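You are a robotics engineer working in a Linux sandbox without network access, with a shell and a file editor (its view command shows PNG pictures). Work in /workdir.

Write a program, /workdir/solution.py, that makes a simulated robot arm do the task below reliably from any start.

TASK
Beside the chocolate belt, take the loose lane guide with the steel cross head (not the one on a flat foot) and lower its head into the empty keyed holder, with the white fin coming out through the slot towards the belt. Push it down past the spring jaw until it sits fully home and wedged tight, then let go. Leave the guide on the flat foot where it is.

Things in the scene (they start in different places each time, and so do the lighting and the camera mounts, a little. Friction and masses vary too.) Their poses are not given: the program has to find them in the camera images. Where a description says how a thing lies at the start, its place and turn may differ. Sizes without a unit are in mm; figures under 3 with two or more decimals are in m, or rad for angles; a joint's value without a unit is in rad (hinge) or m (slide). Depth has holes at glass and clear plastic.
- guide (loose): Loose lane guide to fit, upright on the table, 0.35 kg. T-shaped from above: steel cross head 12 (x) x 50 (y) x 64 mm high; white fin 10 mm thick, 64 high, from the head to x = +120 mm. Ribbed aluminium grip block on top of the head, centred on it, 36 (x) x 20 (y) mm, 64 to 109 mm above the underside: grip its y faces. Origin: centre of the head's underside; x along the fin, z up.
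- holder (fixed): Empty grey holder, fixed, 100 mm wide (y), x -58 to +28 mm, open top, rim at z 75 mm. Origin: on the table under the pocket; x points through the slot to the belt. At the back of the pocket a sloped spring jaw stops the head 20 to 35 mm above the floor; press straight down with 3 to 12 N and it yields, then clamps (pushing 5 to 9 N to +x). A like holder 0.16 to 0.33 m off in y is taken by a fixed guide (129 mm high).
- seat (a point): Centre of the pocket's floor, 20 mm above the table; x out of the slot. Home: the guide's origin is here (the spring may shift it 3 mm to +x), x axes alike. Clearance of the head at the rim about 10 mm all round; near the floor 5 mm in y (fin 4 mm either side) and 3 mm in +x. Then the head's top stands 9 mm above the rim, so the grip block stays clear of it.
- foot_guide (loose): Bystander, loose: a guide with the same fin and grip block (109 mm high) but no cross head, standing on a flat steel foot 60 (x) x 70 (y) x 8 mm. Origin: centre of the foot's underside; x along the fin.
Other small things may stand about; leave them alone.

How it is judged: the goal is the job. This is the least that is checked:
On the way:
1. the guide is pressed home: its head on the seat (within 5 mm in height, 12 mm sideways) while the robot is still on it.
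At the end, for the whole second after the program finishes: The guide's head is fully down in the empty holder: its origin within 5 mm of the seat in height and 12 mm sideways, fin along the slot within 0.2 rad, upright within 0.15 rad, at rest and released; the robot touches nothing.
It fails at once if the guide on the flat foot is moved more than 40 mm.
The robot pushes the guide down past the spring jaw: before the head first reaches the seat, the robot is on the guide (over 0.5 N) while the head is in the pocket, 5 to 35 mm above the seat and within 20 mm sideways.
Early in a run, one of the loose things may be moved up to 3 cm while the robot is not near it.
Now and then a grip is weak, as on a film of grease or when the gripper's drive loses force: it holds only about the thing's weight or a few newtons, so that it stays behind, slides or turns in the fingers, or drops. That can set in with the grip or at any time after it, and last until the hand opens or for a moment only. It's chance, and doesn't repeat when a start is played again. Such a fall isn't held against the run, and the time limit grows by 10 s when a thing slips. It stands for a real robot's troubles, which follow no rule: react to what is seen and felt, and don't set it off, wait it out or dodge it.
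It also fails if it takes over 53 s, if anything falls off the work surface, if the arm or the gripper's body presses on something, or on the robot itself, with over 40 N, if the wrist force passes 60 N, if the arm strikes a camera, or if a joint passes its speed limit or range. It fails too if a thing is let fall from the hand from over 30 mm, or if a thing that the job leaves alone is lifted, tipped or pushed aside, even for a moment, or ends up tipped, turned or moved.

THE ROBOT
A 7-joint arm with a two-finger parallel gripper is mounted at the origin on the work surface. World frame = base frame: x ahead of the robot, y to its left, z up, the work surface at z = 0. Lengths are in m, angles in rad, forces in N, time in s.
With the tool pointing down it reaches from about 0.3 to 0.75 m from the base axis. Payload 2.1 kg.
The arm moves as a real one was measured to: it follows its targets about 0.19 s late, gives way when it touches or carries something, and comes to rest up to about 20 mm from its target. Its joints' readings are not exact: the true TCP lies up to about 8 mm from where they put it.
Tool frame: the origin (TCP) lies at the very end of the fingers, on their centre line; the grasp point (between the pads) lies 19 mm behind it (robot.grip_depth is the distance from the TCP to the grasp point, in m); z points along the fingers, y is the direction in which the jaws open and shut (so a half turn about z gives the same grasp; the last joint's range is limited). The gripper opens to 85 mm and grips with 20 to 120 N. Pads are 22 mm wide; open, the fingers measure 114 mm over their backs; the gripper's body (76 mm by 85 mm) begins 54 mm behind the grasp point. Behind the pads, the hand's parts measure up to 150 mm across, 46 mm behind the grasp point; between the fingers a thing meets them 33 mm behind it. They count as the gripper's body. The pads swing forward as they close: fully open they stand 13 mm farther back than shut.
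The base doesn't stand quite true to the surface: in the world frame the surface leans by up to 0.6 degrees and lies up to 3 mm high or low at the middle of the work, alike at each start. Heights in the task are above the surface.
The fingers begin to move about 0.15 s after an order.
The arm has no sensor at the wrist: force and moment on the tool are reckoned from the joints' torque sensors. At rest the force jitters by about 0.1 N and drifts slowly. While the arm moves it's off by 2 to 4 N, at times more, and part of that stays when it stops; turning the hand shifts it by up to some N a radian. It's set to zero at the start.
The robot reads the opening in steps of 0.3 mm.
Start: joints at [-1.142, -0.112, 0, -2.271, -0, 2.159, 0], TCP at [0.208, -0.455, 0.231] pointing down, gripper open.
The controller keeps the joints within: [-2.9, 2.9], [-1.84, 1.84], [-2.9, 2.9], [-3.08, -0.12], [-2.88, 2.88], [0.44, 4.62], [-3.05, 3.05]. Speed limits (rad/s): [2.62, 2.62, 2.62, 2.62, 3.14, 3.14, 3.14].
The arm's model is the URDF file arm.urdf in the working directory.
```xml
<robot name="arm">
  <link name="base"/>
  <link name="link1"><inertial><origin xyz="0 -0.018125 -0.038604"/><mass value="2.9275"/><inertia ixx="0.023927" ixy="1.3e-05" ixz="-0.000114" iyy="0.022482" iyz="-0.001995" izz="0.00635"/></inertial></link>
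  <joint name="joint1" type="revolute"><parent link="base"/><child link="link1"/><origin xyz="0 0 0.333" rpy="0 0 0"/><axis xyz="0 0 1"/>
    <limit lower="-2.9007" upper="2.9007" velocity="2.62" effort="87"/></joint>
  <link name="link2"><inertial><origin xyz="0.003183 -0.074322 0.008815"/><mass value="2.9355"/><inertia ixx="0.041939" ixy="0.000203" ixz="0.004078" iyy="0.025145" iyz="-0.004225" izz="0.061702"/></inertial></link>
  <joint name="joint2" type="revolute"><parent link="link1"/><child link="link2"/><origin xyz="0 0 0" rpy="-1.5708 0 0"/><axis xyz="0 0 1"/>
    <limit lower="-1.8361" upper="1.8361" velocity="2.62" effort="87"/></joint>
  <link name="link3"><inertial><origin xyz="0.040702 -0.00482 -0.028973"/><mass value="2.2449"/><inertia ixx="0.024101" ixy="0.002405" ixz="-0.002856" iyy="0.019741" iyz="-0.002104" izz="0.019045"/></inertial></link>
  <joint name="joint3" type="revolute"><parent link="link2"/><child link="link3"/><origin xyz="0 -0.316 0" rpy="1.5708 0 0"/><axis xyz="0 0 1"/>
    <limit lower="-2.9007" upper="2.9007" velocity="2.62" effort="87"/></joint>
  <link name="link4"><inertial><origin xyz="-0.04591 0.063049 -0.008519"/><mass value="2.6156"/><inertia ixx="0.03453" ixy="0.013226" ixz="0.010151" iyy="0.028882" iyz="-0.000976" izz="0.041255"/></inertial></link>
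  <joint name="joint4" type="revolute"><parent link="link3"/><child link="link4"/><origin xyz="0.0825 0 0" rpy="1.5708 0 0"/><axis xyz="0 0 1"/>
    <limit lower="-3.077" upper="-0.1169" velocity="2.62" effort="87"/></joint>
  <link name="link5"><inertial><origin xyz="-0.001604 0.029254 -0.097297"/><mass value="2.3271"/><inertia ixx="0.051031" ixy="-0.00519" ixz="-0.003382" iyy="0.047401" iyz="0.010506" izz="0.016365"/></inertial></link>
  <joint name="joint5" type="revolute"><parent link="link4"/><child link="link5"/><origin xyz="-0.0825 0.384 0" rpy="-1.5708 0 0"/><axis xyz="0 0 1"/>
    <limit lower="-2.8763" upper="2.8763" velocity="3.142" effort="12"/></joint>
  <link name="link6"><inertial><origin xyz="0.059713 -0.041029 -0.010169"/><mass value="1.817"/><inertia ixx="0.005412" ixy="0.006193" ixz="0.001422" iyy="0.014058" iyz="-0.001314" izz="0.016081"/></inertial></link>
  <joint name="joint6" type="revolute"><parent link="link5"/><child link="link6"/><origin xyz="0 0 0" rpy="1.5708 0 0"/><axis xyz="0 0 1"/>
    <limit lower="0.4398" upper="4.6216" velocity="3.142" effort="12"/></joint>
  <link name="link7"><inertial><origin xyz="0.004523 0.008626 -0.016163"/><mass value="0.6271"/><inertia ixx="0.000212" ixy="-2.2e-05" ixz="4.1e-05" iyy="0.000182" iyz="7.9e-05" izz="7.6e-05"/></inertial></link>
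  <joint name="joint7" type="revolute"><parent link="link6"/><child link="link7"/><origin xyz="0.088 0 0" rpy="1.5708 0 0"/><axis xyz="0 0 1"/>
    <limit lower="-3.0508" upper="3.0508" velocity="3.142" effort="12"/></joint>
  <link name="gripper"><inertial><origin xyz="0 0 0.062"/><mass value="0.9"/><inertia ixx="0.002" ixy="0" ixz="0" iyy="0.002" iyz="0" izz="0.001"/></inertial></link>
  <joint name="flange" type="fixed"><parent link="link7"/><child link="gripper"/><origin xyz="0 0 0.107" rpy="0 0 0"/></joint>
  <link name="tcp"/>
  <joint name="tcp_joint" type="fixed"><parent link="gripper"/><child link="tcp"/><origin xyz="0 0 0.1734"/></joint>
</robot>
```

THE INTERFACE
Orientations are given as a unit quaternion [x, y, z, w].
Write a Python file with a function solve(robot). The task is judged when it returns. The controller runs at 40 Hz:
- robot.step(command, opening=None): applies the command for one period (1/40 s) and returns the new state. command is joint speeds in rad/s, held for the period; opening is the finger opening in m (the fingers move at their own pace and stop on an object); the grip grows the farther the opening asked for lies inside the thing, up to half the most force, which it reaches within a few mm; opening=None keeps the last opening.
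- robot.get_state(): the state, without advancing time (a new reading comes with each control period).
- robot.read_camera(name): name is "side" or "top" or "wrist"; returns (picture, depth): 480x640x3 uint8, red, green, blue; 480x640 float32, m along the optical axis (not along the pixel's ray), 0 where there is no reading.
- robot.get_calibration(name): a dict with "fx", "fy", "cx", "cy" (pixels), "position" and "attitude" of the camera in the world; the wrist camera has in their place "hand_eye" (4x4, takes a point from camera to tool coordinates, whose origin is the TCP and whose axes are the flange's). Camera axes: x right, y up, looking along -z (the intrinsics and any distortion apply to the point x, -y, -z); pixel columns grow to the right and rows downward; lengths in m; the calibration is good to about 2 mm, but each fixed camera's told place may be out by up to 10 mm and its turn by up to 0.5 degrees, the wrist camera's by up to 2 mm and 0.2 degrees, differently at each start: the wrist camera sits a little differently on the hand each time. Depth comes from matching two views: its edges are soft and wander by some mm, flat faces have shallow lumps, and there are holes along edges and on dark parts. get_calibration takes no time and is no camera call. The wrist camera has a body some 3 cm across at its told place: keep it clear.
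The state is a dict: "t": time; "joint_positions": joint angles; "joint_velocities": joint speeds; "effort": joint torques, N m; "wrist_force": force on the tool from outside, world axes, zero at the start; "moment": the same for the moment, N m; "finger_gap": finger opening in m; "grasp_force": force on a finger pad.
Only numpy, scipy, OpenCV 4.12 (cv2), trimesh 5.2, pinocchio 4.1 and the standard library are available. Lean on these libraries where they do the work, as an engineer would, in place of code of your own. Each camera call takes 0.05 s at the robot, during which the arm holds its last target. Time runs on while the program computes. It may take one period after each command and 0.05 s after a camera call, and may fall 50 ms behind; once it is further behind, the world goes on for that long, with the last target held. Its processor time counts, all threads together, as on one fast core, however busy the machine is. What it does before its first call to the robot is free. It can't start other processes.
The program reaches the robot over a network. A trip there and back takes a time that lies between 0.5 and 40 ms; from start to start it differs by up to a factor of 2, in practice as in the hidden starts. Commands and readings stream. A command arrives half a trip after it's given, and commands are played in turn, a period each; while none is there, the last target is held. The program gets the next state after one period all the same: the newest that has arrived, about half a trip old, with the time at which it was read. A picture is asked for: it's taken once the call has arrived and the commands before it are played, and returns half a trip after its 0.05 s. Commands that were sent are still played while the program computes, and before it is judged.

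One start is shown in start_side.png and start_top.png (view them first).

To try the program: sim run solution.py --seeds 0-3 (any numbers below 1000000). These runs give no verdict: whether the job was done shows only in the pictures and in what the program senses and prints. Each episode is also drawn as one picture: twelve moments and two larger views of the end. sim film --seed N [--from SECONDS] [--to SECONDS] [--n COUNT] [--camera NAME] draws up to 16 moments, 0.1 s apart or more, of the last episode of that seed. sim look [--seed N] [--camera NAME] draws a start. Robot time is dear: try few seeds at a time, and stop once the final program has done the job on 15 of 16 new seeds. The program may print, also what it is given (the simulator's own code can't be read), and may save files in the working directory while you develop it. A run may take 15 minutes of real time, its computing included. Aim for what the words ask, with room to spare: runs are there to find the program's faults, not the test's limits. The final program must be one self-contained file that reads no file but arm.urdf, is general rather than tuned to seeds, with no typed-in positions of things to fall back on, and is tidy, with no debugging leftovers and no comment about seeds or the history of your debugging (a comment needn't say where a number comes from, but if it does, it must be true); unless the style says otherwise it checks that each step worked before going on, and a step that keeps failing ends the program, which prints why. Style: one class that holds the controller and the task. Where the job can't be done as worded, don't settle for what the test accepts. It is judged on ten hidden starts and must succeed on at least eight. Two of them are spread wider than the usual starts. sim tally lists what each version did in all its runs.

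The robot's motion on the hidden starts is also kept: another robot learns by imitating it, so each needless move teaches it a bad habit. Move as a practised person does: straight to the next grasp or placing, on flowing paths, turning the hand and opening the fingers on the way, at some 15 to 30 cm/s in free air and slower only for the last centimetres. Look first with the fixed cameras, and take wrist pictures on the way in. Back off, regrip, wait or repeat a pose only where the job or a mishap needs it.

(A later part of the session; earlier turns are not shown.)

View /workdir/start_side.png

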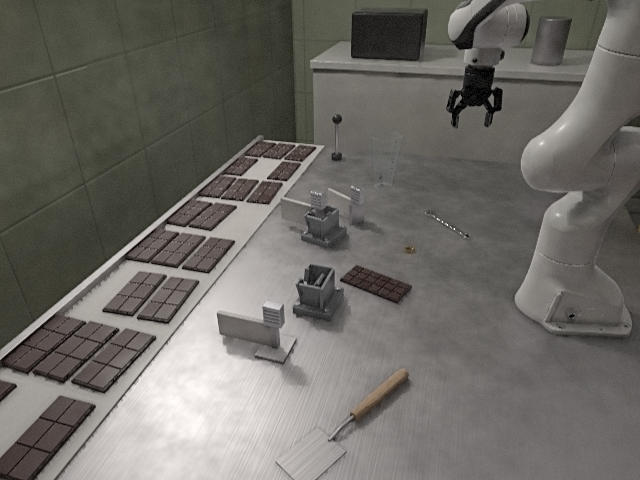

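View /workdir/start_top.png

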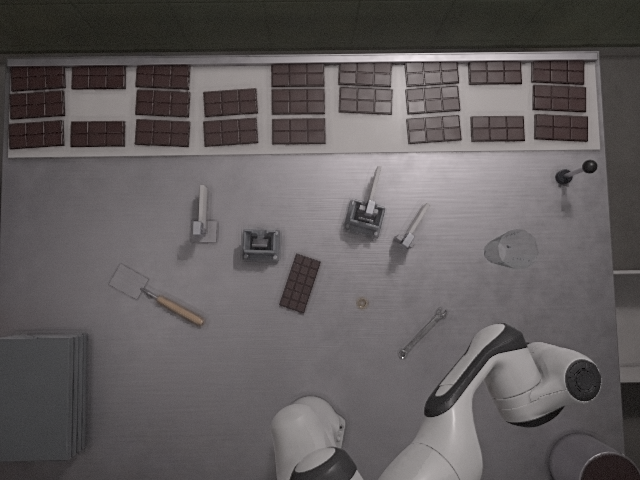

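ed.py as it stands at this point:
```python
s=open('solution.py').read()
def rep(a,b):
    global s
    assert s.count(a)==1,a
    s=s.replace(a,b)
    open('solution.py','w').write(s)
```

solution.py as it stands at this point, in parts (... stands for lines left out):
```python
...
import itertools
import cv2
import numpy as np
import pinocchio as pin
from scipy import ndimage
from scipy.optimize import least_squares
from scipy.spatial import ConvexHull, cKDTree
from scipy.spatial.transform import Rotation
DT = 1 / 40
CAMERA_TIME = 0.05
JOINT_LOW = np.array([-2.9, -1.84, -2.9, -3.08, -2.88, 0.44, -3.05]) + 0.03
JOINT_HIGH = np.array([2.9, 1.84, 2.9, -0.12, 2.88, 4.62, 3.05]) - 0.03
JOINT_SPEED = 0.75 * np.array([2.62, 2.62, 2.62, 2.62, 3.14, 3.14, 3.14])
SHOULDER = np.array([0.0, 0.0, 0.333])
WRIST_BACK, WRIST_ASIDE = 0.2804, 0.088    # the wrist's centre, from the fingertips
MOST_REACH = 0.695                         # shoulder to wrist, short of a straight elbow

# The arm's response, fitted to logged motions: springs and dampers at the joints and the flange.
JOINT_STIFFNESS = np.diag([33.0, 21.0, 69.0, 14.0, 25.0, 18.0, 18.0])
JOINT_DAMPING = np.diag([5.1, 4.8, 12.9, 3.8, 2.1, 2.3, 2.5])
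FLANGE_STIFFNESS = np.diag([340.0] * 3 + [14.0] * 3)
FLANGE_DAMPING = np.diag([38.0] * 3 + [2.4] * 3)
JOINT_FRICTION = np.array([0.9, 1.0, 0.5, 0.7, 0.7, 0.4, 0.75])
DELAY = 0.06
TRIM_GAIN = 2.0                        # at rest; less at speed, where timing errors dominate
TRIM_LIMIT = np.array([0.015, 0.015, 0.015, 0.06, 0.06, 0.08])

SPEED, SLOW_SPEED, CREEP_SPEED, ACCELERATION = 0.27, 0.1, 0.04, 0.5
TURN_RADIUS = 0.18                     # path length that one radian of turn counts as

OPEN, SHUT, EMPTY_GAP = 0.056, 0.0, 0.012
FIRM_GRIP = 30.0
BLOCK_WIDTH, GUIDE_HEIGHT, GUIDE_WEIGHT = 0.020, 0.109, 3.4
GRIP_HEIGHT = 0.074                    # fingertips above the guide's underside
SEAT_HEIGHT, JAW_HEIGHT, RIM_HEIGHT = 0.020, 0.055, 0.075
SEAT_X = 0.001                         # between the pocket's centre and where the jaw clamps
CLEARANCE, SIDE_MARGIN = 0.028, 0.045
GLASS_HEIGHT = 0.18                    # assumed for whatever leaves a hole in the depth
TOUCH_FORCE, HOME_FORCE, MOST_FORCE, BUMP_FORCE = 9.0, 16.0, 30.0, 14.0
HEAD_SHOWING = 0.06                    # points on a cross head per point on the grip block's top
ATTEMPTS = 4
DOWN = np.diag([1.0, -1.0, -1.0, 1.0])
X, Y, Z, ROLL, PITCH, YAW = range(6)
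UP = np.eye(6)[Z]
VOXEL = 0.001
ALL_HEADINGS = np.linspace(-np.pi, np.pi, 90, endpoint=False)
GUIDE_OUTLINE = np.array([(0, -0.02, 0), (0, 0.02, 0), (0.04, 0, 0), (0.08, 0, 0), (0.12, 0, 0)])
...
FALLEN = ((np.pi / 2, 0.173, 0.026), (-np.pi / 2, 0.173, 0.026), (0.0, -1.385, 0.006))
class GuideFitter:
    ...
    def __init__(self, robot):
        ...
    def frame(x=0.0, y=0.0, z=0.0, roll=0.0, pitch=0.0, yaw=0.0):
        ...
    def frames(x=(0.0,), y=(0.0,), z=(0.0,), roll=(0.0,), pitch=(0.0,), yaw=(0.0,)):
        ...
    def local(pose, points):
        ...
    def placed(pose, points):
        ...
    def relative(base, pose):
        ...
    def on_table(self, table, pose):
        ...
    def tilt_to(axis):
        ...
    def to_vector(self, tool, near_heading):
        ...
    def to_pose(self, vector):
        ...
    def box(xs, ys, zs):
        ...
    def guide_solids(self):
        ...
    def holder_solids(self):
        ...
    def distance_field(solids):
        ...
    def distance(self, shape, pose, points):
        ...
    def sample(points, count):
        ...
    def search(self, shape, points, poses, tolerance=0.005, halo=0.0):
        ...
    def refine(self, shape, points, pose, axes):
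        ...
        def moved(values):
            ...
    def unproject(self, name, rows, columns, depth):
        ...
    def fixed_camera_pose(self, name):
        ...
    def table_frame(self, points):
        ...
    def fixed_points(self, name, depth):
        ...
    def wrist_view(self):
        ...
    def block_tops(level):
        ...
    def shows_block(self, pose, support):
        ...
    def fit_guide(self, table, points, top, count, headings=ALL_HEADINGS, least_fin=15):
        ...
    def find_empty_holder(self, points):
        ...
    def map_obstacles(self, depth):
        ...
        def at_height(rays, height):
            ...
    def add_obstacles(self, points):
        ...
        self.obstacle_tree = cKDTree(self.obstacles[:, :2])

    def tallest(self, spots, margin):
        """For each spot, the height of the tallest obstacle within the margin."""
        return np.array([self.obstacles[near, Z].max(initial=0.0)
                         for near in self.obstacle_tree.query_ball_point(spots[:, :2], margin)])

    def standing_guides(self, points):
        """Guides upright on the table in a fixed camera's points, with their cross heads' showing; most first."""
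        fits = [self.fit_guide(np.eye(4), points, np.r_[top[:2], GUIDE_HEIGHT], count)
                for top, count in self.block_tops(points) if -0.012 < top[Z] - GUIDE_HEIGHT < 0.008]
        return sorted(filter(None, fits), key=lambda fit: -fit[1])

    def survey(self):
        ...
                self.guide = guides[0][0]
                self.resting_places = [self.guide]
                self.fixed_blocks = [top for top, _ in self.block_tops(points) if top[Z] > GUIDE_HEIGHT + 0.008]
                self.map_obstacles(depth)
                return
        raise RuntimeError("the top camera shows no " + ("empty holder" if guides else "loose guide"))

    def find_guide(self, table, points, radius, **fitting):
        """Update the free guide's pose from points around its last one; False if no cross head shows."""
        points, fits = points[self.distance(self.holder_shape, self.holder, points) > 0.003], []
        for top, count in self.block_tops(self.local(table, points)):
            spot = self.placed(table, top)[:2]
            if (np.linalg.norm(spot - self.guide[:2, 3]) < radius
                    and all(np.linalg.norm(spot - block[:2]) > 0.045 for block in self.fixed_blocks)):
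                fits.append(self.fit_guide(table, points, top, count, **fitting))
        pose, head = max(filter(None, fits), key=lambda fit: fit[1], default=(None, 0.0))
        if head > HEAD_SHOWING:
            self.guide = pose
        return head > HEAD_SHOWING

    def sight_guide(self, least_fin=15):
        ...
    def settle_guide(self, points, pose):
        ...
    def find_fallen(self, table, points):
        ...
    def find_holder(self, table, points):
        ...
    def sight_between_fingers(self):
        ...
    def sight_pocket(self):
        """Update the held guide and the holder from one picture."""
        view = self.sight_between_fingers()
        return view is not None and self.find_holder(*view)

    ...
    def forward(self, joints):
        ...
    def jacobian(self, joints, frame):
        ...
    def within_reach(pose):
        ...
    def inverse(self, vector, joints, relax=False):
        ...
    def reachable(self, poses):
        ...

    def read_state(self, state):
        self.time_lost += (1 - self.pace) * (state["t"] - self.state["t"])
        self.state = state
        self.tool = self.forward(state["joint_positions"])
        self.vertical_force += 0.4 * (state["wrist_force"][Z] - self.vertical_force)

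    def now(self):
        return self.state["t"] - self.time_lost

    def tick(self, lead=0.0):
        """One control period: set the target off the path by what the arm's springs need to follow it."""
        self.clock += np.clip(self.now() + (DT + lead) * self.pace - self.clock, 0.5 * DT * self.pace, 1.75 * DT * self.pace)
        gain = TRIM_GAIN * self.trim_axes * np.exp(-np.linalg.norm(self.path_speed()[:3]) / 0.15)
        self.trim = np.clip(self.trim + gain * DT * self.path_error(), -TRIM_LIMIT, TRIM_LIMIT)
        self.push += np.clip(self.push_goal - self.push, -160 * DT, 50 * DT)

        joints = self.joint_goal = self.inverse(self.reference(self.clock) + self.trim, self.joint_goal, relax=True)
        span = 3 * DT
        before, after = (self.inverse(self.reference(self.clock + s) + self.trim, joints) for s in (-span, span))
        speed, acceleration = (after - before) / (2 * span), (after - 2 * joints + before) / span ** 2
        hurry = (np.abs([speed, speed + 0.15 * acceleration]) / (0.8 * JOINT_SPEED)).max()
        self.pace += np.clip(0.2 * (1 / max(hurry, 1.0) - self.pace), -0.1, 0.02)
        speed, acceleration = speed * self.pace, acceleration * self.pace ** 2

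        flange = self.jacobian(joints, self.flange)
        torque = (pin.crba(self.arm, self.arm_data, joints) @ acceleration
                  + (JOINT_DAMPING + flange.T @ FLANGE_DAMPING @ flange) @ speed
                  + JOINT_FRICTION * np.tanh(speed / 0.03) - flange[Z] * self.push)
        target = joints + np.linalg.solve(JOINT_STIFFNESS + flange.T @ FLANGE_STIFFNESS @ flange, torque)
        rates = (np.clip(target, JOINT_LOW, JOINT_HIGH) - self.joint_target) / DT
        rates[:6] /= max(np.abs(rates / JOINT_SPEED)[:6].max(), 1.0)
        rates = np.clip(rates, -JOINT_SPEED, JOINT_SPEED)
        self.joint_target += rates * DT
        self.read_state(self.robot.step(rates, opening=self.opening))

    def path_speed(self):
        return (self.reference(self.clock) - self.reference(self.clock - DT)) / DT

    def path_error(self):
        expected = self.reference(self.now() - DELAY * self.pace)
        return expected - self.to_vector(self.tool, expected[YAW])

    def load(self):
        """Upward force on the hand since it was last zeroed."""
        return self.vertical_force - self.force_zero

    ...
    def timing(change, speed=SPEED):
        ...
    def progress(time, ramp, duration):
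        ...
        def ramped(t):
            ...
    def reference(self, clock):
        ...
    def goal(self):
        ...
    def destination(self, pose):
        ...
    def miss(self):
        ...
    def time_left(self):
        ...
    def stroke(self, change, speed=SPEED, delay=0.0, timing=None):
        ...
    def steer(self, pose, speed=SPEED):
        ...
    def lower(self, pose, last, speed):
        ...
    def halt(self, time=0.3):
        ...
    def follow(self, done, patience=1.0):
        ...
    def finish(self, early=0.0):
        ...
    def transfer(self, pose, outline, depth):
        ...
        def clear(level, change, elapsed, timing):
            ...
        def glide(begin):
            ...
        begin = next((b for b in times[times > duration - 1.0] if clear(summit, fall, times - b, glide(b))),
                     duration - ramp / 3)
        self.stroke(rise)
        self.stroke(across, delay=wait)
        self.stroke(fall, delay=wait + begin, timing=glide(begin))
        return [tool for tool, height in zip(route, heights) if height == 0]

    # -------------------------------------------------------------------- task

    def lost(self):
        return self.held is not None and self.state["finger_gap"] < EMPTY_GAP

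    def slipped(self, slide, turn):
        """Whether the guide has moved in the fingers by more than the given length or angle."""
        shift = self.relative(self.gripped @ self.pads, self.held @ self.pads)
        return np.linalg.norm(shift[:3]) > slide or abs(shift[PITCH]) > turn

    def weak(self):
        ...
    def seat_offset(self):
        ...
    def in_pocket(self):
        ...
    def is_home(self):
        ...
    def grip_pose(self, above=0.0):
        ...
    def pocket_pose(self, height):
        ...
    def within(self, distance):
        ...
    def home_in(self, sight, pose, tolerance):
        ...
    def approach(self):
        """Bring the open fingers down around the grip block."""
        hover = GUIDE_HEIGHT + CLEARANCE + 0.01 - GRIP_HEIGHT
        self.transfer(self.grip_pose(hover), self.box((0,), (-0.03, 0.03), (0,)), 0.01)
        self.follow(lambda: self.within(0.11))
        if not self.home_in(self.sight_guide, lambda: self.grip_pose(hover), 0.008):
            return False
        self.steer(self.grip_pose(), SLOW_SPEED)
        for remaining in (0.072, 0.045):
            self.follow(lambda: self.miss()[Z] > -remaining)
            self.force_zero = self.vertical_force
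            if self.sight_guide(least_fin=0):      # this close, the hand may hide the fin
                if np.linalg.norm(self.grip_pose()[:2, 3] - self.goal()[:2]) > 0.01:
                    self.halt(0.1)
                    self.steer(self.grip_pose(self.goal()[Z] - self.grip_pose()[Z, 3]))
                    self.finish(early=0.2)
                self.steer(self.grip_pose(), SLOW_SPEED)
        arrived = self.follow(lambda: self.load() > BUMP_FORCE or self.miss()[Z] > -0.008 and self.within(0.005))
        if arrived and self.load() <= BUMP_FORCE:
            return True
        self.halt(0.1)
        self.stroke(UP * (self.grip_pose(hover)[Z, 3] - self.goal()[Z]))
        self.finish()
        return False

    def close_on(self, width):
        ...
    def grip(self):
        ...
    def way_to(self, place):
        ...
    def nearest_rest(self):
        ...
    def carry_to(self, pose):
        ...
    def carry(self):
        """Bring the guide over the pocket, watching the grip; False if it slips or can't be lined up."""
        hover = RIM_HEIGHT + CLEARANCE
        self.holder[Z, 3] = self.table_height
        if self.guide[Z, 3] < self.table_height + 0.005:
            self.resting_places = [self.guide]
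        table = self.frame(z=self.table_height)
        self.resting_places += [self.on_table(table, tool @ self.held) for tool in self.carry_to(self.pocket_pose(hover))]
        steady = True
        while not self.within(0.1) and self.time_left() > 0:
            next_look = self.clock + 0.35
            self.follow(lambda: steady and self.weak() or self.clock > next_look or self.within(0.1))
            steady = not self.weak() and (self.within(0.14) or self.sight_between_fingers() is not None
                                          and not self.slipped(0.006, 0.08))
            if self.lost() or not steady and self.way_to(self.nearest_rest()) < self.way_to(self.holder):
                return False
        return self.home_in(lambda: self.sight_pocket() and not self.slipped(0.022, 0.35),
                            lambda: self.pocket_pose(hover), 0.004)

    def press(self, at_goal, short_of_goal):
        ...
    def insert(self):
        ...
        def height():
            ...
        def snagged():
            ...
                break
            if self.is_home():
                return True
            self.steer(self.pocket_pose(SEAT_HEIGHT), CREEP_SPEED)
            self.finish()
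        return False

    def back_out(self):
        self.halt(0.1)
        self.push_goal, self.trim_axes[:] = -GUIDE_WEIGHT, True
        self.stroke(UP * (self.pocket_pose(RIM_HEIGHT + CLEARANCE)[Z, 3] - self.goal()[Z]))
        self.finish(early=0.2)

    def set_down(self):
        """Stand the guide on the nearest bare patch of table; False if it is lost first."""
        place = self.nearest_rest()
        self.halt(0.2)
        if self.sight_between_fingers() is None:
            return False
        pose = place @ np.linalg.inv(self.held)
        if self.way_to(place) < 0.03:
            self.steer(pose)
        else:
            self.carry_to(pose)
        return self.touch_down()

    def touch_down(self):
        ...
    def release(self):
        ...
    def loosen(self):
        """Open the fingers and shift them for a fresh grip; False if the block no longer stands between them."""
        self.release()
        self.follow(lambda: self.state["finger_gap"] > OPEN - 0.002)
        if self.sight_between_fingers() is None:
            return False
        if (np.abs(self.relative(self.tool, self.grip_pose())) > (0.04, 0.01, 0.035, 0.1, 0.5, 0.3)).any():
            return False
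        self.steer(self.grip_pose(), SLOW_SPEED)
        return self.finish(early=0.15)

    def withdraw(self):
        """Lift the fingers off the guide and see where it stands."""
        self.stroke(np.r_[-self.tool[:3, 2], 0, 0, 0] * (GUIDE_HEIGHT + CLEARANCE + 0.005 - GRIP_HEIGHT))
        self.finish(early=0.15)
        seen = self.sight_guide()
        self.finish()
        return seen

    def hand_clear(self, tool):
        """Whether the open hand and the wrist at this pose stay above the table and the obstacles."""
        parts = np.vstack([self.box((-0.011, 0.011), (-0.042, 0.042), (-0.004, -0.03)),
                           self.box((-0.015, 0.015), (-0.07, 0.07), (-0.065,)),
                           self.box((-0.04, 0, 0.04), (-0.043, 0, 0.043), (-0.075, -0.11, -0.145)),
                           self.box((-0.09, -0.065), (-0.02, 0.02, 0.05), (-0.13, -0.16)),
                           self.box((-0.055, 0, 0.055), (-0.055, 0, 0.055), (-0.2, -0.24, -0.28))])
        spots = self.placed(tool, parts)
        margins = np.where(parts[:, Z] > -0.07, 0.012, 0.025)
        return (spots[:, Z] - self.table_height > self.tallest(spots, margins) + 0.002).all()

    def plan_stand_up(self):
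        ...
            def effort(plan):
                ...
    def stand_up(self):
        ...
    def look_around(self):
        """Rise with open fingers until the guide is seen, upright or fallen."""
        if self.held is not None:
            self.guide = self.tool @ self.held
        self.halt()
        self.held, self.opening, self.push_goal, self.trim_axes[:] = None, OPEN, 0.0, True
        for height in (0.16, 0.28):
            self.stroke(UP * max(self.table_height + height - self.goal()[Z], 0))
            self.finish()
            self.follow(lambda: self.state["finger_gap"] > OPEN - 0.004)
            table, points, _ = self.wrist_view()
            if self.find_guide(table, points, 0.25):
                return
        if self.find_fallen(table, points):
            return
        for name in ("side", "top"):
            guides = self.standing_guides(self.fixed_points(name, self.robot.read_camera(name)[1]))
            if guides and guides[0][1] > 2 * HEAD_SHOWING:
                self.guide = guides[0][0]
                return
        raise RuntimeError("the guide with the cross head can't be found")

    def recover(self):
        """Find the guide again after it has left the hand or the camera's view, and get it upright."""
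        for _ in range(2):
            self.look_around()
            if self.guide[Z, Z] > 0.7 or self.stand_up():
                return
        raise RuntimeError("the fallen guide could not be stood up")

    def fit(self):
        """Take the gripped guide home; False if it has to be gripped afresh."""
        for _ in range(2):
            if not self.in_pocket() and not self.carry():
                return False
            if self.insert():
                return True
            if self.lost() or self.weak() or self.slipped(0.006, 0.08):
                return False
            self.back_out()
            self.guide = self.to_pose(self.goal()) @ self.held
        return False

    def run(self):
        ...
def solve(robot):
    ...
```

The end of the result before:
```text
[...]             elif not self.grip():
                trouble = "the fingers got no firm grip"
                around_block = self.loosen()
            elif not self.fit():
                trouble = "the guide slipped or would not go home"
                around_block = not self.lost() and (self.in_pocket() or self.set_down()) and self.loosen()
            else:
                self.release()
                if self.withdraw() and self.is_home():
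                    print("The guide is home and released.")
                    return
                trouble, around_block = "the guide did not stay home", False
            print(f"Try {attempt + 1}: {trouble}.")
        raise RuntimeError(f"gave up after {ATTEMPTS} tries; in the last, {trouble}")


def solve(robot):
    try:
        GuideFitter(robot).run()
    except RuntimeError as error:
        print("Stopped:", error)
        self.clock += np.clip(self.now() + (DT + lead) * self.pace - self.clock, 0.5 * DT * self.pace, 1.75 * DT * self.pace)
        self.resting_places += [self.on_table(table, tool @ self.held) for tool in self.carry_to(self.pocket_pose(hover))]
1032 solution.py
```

```bash
cd /workdir; python3 - <<'E'
from ed import rep
import ed
def between(a,b,new):
    s=ed.s;i=s.index(a);j=s.index(b,i);rep(s[i:j],new)
rep('''        if self.sight_between_fingers() is None:
            return False
        pose = place''','''        self.sight_between_fingers()
        pose = place''')
rep("(0.072, 0.045)","(0.082, 0.045)")
between("    def standing_guides","    def find_guide",'''    def standing_guide(self, points):
        """The upright guide with a cross head in a fixed camera's points, or None."""
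        fits = [self.fit_guide(np.eye(4), points, np.r_[top[:2], GUIDE_HEIGHT], count)
                for top, count in self.block_tops(points) if -0.012 < top[Z] - GUIDE_HEIGHT < 0.008]
        pose, head = max(filter(None, fits), key=lambda fit: fit[1], default=(None, 0.0))
        return pose if head > 2 * HEAD_SHOWING else None

    def sight_from(self, name):
        return self.standing_guide(self.fixed_points(name, self.robot.read_camera(name)[1]))

    def survey(self):
        """Find the guide, the empty holder and all that stands about."""
        for _ in range(ATTEMPTS):
            depth = self.robot.read_camera("top")[1]
            points = self.fixed_points("top", depth)
            self.guide, self.holder = self.standing_guide(points), self.find_empty_holder(points)
            if self.guide is None:
                self.guide = self.sight_from("side")
            if self.guide is not None and self.holder is not None:
                self.resting_places = [self.guide]
                self.fixed_blocks = [top for top, _ in self.block_tops(points) if top[Z] > GUIDE_HEIGHT + 0.008]
                self.map_obstacles(depth)
                return
        raise RuntimeError("no " + ("empty holder" if self.holder is None else "loose cross-head guide") + " is seen")

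''')
rep('''            guides = self.standing_guides(self.fixed_points(name, self.robot.read_camera(name)[1]))
            if guides and guides[0][1] > 2 * HEAD_SHOWING:
                self.guide = guides[0][0]
                return
''','''            self.guide = self.sight_from(name)
            if self.guide is not None:
                return
''')
between("    def now(self):","    def path_speed",'''    def now(self):
        """The time of the last reading, on the path's clock."""
        return self.state["t"] - self.time_lost

    def tick(self, lead=0.0):
        """One control period: advance along the path and send the joints after it."""
        period = DT * self.pace
        self.clock += np.clip(self.now() + period + lead * self.pace - self.clock, 0.5 * period, 1.75 * period)
        gain = TRIM_GAIN * self.trim_axes * np.exp(-np.linalg.norm(self.path_speed()[:3]) / 0.15)
        self.trim = np.clip(self.trim + gain * DT * self.path_error(), -TRIM_LIMIT, TRIM_LIMIT)
        self.push += np.clip(self.push_goal - self.push, -160 * DT, 50 * DT)

        joints = self.joint_goal = self.inverse(self.reference(self.clock) + self.trim, self.joint_goal, relax=True)
        span = 3 * DT
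        before, after = (self.inverse(self.reference(self.clock + s) + self.trim, joints) for s in (-span, span))
        speed, acceleration = (after - before) / (2 * span), (after - 2 * joints + before) / span ** 2
        hurry = (np.abs([speed, speed + 0.15 * acceleration]) / (0.8 * JOINT_SPEED)).max()
        self.pace += np.clip(0.2 * (1 / max(hurry, 1.0) - self.pace), -0.1, 0.02)

        target = joints + self.spring_stretch(joints, speed * self.pace, acceleration * self.pace ** 2)
        rates = (np.clip(target, JOINT_LOW, JOINT_HIGH) - self.joint_target) / DT
        rates[:6] /= max(np.abs(rates / JOINT_SPEED)[:6].max(), 1.0)
        rates = np.clip(rates, -JOINT_SPEED, JOINT_SPEED)
        self.joint_target += rates * DT
        self.read_state(self.robot.step(rates, opening=self.opening))

    def spring_stretch(self, joints, speed, acceleration):
        """How far the targets must lead the joints to give this motion and the push."""
        flange = self.jacobian(joints, self.flange)
        torque = (pin.crba(self.arm, self.arm_data, joints) @ acceleration
                  + (JOINT_DAMPING + flange.T @ FLANGE_DAMPING @ flange) @ speed
                  + JOINT_FRICTION * np.tanh(speed / 0.03) - flange[Z] * self.push)
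        return np.linalg.solve(JOINT_STIFFNESS + flange.T @ FLANGE_STIFFNESS @ flange, torque)

''')
rep('''        self.resting_places += [self.on_table(table, tool @ self.held) for tool in self.carry_to(self.pocket_pose(hover))]
''','''        over_bare_table = self.carry_to(self.pocket_pose(hover))
        self.resting_places += [self.on_table(table, tool @ self.held) for tool in over_bare_table]
''')
rep('''            steady = not self.weak() and (self.within(0.14) or self.sight_between_fingers() is not None
                                          and not self.slipped(0.006, 0.08))
            if self.lost() or not steady and self.way_to(self.nearest_rest()) < self.way_to(self.holder):
                return False
        return self.home_in(lambda: self.sight_pocket() and not self.slipped(0.022, 0.35),''','''            steady = not self.weak()
            if steady and not self.within(0.14):
                steady = self.sight_between_fingers() is not None and not self.slipped(SLIGHT_SLIP)
            rest_is_nearer = self.way_to(self.nearest_rest()) < self.way_to(self.holder)
            if self.lost() or (not steady and rest_is_nearer):
                return False
        return self.home_in(lambda: self.sight_pocket() and not self.slipped(GROSS_SLIP),''')
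rep("lambda: steady and self.weak() or","lambda: (steady and self.weak()) or")
rep("self.slipped(0.006, 0.08)","self.slipped(SLIGHT_SLIP)")
rep("def slipped(self, slide, turn):","def slipped(self, limits):")
rep("> slide or abs(shift[PITCH]) > turn","> limits[0] or abs(shift[PITCH]) > limits[1]")
rep("FIRM_GRIP = 30.0\n","FIRM_GRIP = 30.0\nSLIGHT_SLIP, GROSS_SLIP = (0.006, 0.08), (0.022, 0.35)   # slide and turn in the fingers\n")
rep("self.load() > BUMP_FORCE or self.miss()[Z] > -0.008 and self.within(0.005))","self.load() > BUMP_FORCE or (self.miss()[Z] > -0.008 and self.within(0.005)))")
rep('''    # -------------------------------------------------------------------- task
''','''    # -------------------------------------------------------------------- task
''')
rep('''    def hand_clear(self''','''    # ------------------------------------------------------------ after a fall

    def hand_clear(self''')
rep('''    def fit(self):''','''    # ----------------------------------------------------------- the whole job

    def fit(self):''')
rep('''    def back_out(self):
''','''    def back_out(self):
        """Lift the head clear of the pocket for another try."""
''')
rep("DELAY = 0.06\n","DELAY = 0.06                           # by which the readings trail the path\n")
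rep("OPEN, SHUT, EMPTY_GAP = 0.056, 0.0, 0.012","OPEN, SHUT, EMPTY_GAP = 0.056, 0.0, 0.012")
E
awk 'length>120' solution.py; python3 -m pyflakes solution.py 2>/dev/null; cat solution.py harness.py > dev.py; for s in 11 14 16; do sim run dev.py --seeds $s; done > o.txt; grep -Ev "find_holder True|between_fingers True|close_on True|release |drawn|printed" o.txt | cut -c1-170
```

```text
seed 11: ran (11.57 s, 0.14 s of it while the program computed)
  peaks (forces smoothed over 0.04 s; joint_speed as a share of its limit): {'wrist_N': 13.87, 'joint_speed': 0.68}
    0.00 survey False 111ms (array([ 0.4719, -0.3129,  0.    ,  0.    , -0.    ,  2.4762]), array([ 0.4569,  0.1128,  0.    ,  0.    ,  0.    , -0.1328]))
    2.17 sight_guide True 38ms (array([ 0.4813, -0.3161,  0.0034,  0.0148,  0.011 ,  2.4784]), array([ 0.0795,  0.0443, -0.0801,  0.0034,  0.0012,  1.0994]))
    2.85 sight_guide True 31ms (array([ 0.4824, -0.321 ,  0.0046,  0.0148,  0.0167,  2.4571]), array([ 0.0076,  0.0029, -0.0428, -0.0027, -0.0005,  0.1098]))
    3.23 sight_guide True 27ms (array([ 0.4746, -0.2944,  0.0045,  0.0137,  0.0169,  2.4798]), array([-0.0019, -0.0025, -0.0551,  0.0047, -0.0012, -0.0176]))
    3.64 sight_guide True 31ms (array([ 0.4755, -0.2938,  0.0043,  0.013 ,  0.0174,  2.4824]), array([-0.004 , -0.0016, -0.0397, -0.005 ,  0.0009, -0.0247]))
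    4.09 approach True 424ms (0.0559, 0.0)
    4.54 grip True 36ms (0.0192, 59.4)
    7.07 carry True 376ms (0.0192, 59.0)
    8.82 press False 74ms (np.float64(15.4), np.float64(9.2), array([-0.0036,  0.0001,  0.0001,  0.0024,  0.0045,  0.0114]))
    8.96 is_home True 0ms [ 0.001  -0.0013  0.0008 -0.0062  0.0387 -0.0118]
    8.96 insert True 285ms (0.0192, 63.4)
    10.14 sight_guide True 71ms (array([ 0.4792,  0.1089,  0.0223, -0.0139, -0.0155, -0.1789]), array([ 0.0029, -0.0013, -0.0007, -0.0022, -0.0042,  0.0028]))
    10.24 is_home True 0ms [ 0.0018 -0.0007  0.0001 -0.009   0.0015 -0.0026]
    The guide is home and released.
    log dc8c
1 run
seed 14: ran (12.54 s, 0.16 s of it while the program computed)
  peaks (forces smoothed over 0.04 s; joint_speed as a share of its limit): {'wrist_N': 13.83, 'joint_speed': 0.62}
    0.00 survey False 104ms (array([ 0.4717,  0.4865,  0.    ,  0.    ,  0.    , -1.8897]), array([ 0.4774, -0.0052,  0.    ,  0.    , -0.    ,  0.1512]))
    3.85 sight_guide True 24ms (array([ 0.503 ,  0.4706,  0.0033,  0.0197,  0.0039, -1.8401]), array([ 0.0144,  0.0717, -0.0758, -0.0161,  0.0038, -0.0374]))
    4.23 sight_guide True 29ms (array([ 0.5035,  0.4692,  0.0036,  0.0211,  0.0055, -1.8316]), array([ 0.0036, -0.0014, -0.0174,  0.0029, -0.0098,  0.0252]))
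    4.46 sight_guide True 28ms (array([ 0.5003,  0.4694,  0.0038,  0.0199,  0.0057, -1.8424]), array([-0.0014, -0.0054, -0.0694,  0.0072,  0.0063,  0.008 ]))
    4.78 sight_guide True 32ms (array([ 0.5015,  0.4696,  0.0046,  0.0179,  0.0066, -1.839 ]), array([-0.0038, -0.0002, -0.0296,  0.0095,  0.0162, -0.0052]))
    5.01 approach True 465ms (0.0559, 0.0)
    5.46 grip True 44ms (0.0195, 59.7)
    7.98 carry True 409ms (0.0195, 59.7)
    9.81 press False 92ms (np.float64(14.3), np.float64(10.2), array([-0.001 , -0.0001,  0.0005,  0.0025,  0.0003, -0.0082]))
    9.93 is_home True 0ms [ 0.0021 -0.0018 -0.     -0.0044 -0.004   0.0101]
    9.93 insert True 313ms (0.0195, 62.1)
    11.11 sight_guide True 72ms (array([ 0.4842, -0.0171,  0.0239, -0.0239, -0.0086,  0.1516]), array([ 0.0005, -0.0009, -0.0023, -0.0034,  0.0003, -0.0078]))
    11.22 is_home True 1ms [ 0.0019 -0.001  -0.0001 -0.0087  0.0019 -0.0065]
    The guide is home and released.
    log d3ab
1 run
seed 16: ran (12.13 s, 0.17 s of it while the program computed)
  peaks (forces smoothed over 0.04 s; joint_speed as a share of its limit): {'wrist_N': 15.65, 'joint_speed': 0.3}
    0.00 survey False 120ms (array([ 0.5852,  0.223 ,  0.    ,  0.    , -0.    ,  0.7993]), array([ 0.5993, -0.2693,  0.    ,  0.    ,  0.    , -0.0641]))
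    3.11 sight_guide True 27ms (array([ 0.5899,  0.2099,  0.0045, -0.0198, -0.0027,  0.832 ]), array([ 0.0363,  0.0651, -0.0679, -0.0083,  0.0041,  0.1882]))
    3.42 sight_guide True 35ms (array([ 0.592 ,  0.2102,  0.0043, -0.0208, -0.0054,  0.8358]), array([ 0.0063,  0.0003, -0.0295, -0.0109, -0.0122,  0.0349]))
    3.74 sight_guide True 34ms (array([ 0.5904,  0.2113,  0.0052, -0.019 , -0.006 ,  0.8279]), array([-0.0001, -0.0031, -0.0599, -0.002 , -0.0007, -0.0054]))
    3.98 sight_guide True 36ms (array([ 0.5901,  0.2117,  0.0046, -0.0186, -0.0068,  0.8223]), array([-0.0013, -0.0011, -0.029 , -0.0004, -0.0004, -0.008 ]))
    4.22 approach True 411ms (0.0559, 0.0)
    4.67 grip True 40ms (0.0195, 59.0)
    7.55 carry True 460ms (0.0195, 58.9)
    9.40 press False 96ms (np.float64(15.1), np.float64(10.1), array([-0.0014, -0.0018,  0.0001, -0.0041,  0.0006,  0.0005]))
    9.53 is_home True 0ms [0.0021 0.0009 0.0003 0.0037 0.0013 0.0005]
    9.53 insert True 316ms (0.0195, 61.8)
    10.70 sight_guide True 72ms (array([ 0.6137, -0.2642,  0.0267, -0.0132, -0.0065, -0.0507]), array([-0.0008, -0.0006,  0.0008, -0.0033,  0.0016, -0.0123]))
    10.81 is_home True 0ms [0.0035 0.0023 0.0002 0.0034 0.004  0.0002]
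    The guide is home and released.
    log 3c06
1 run
```

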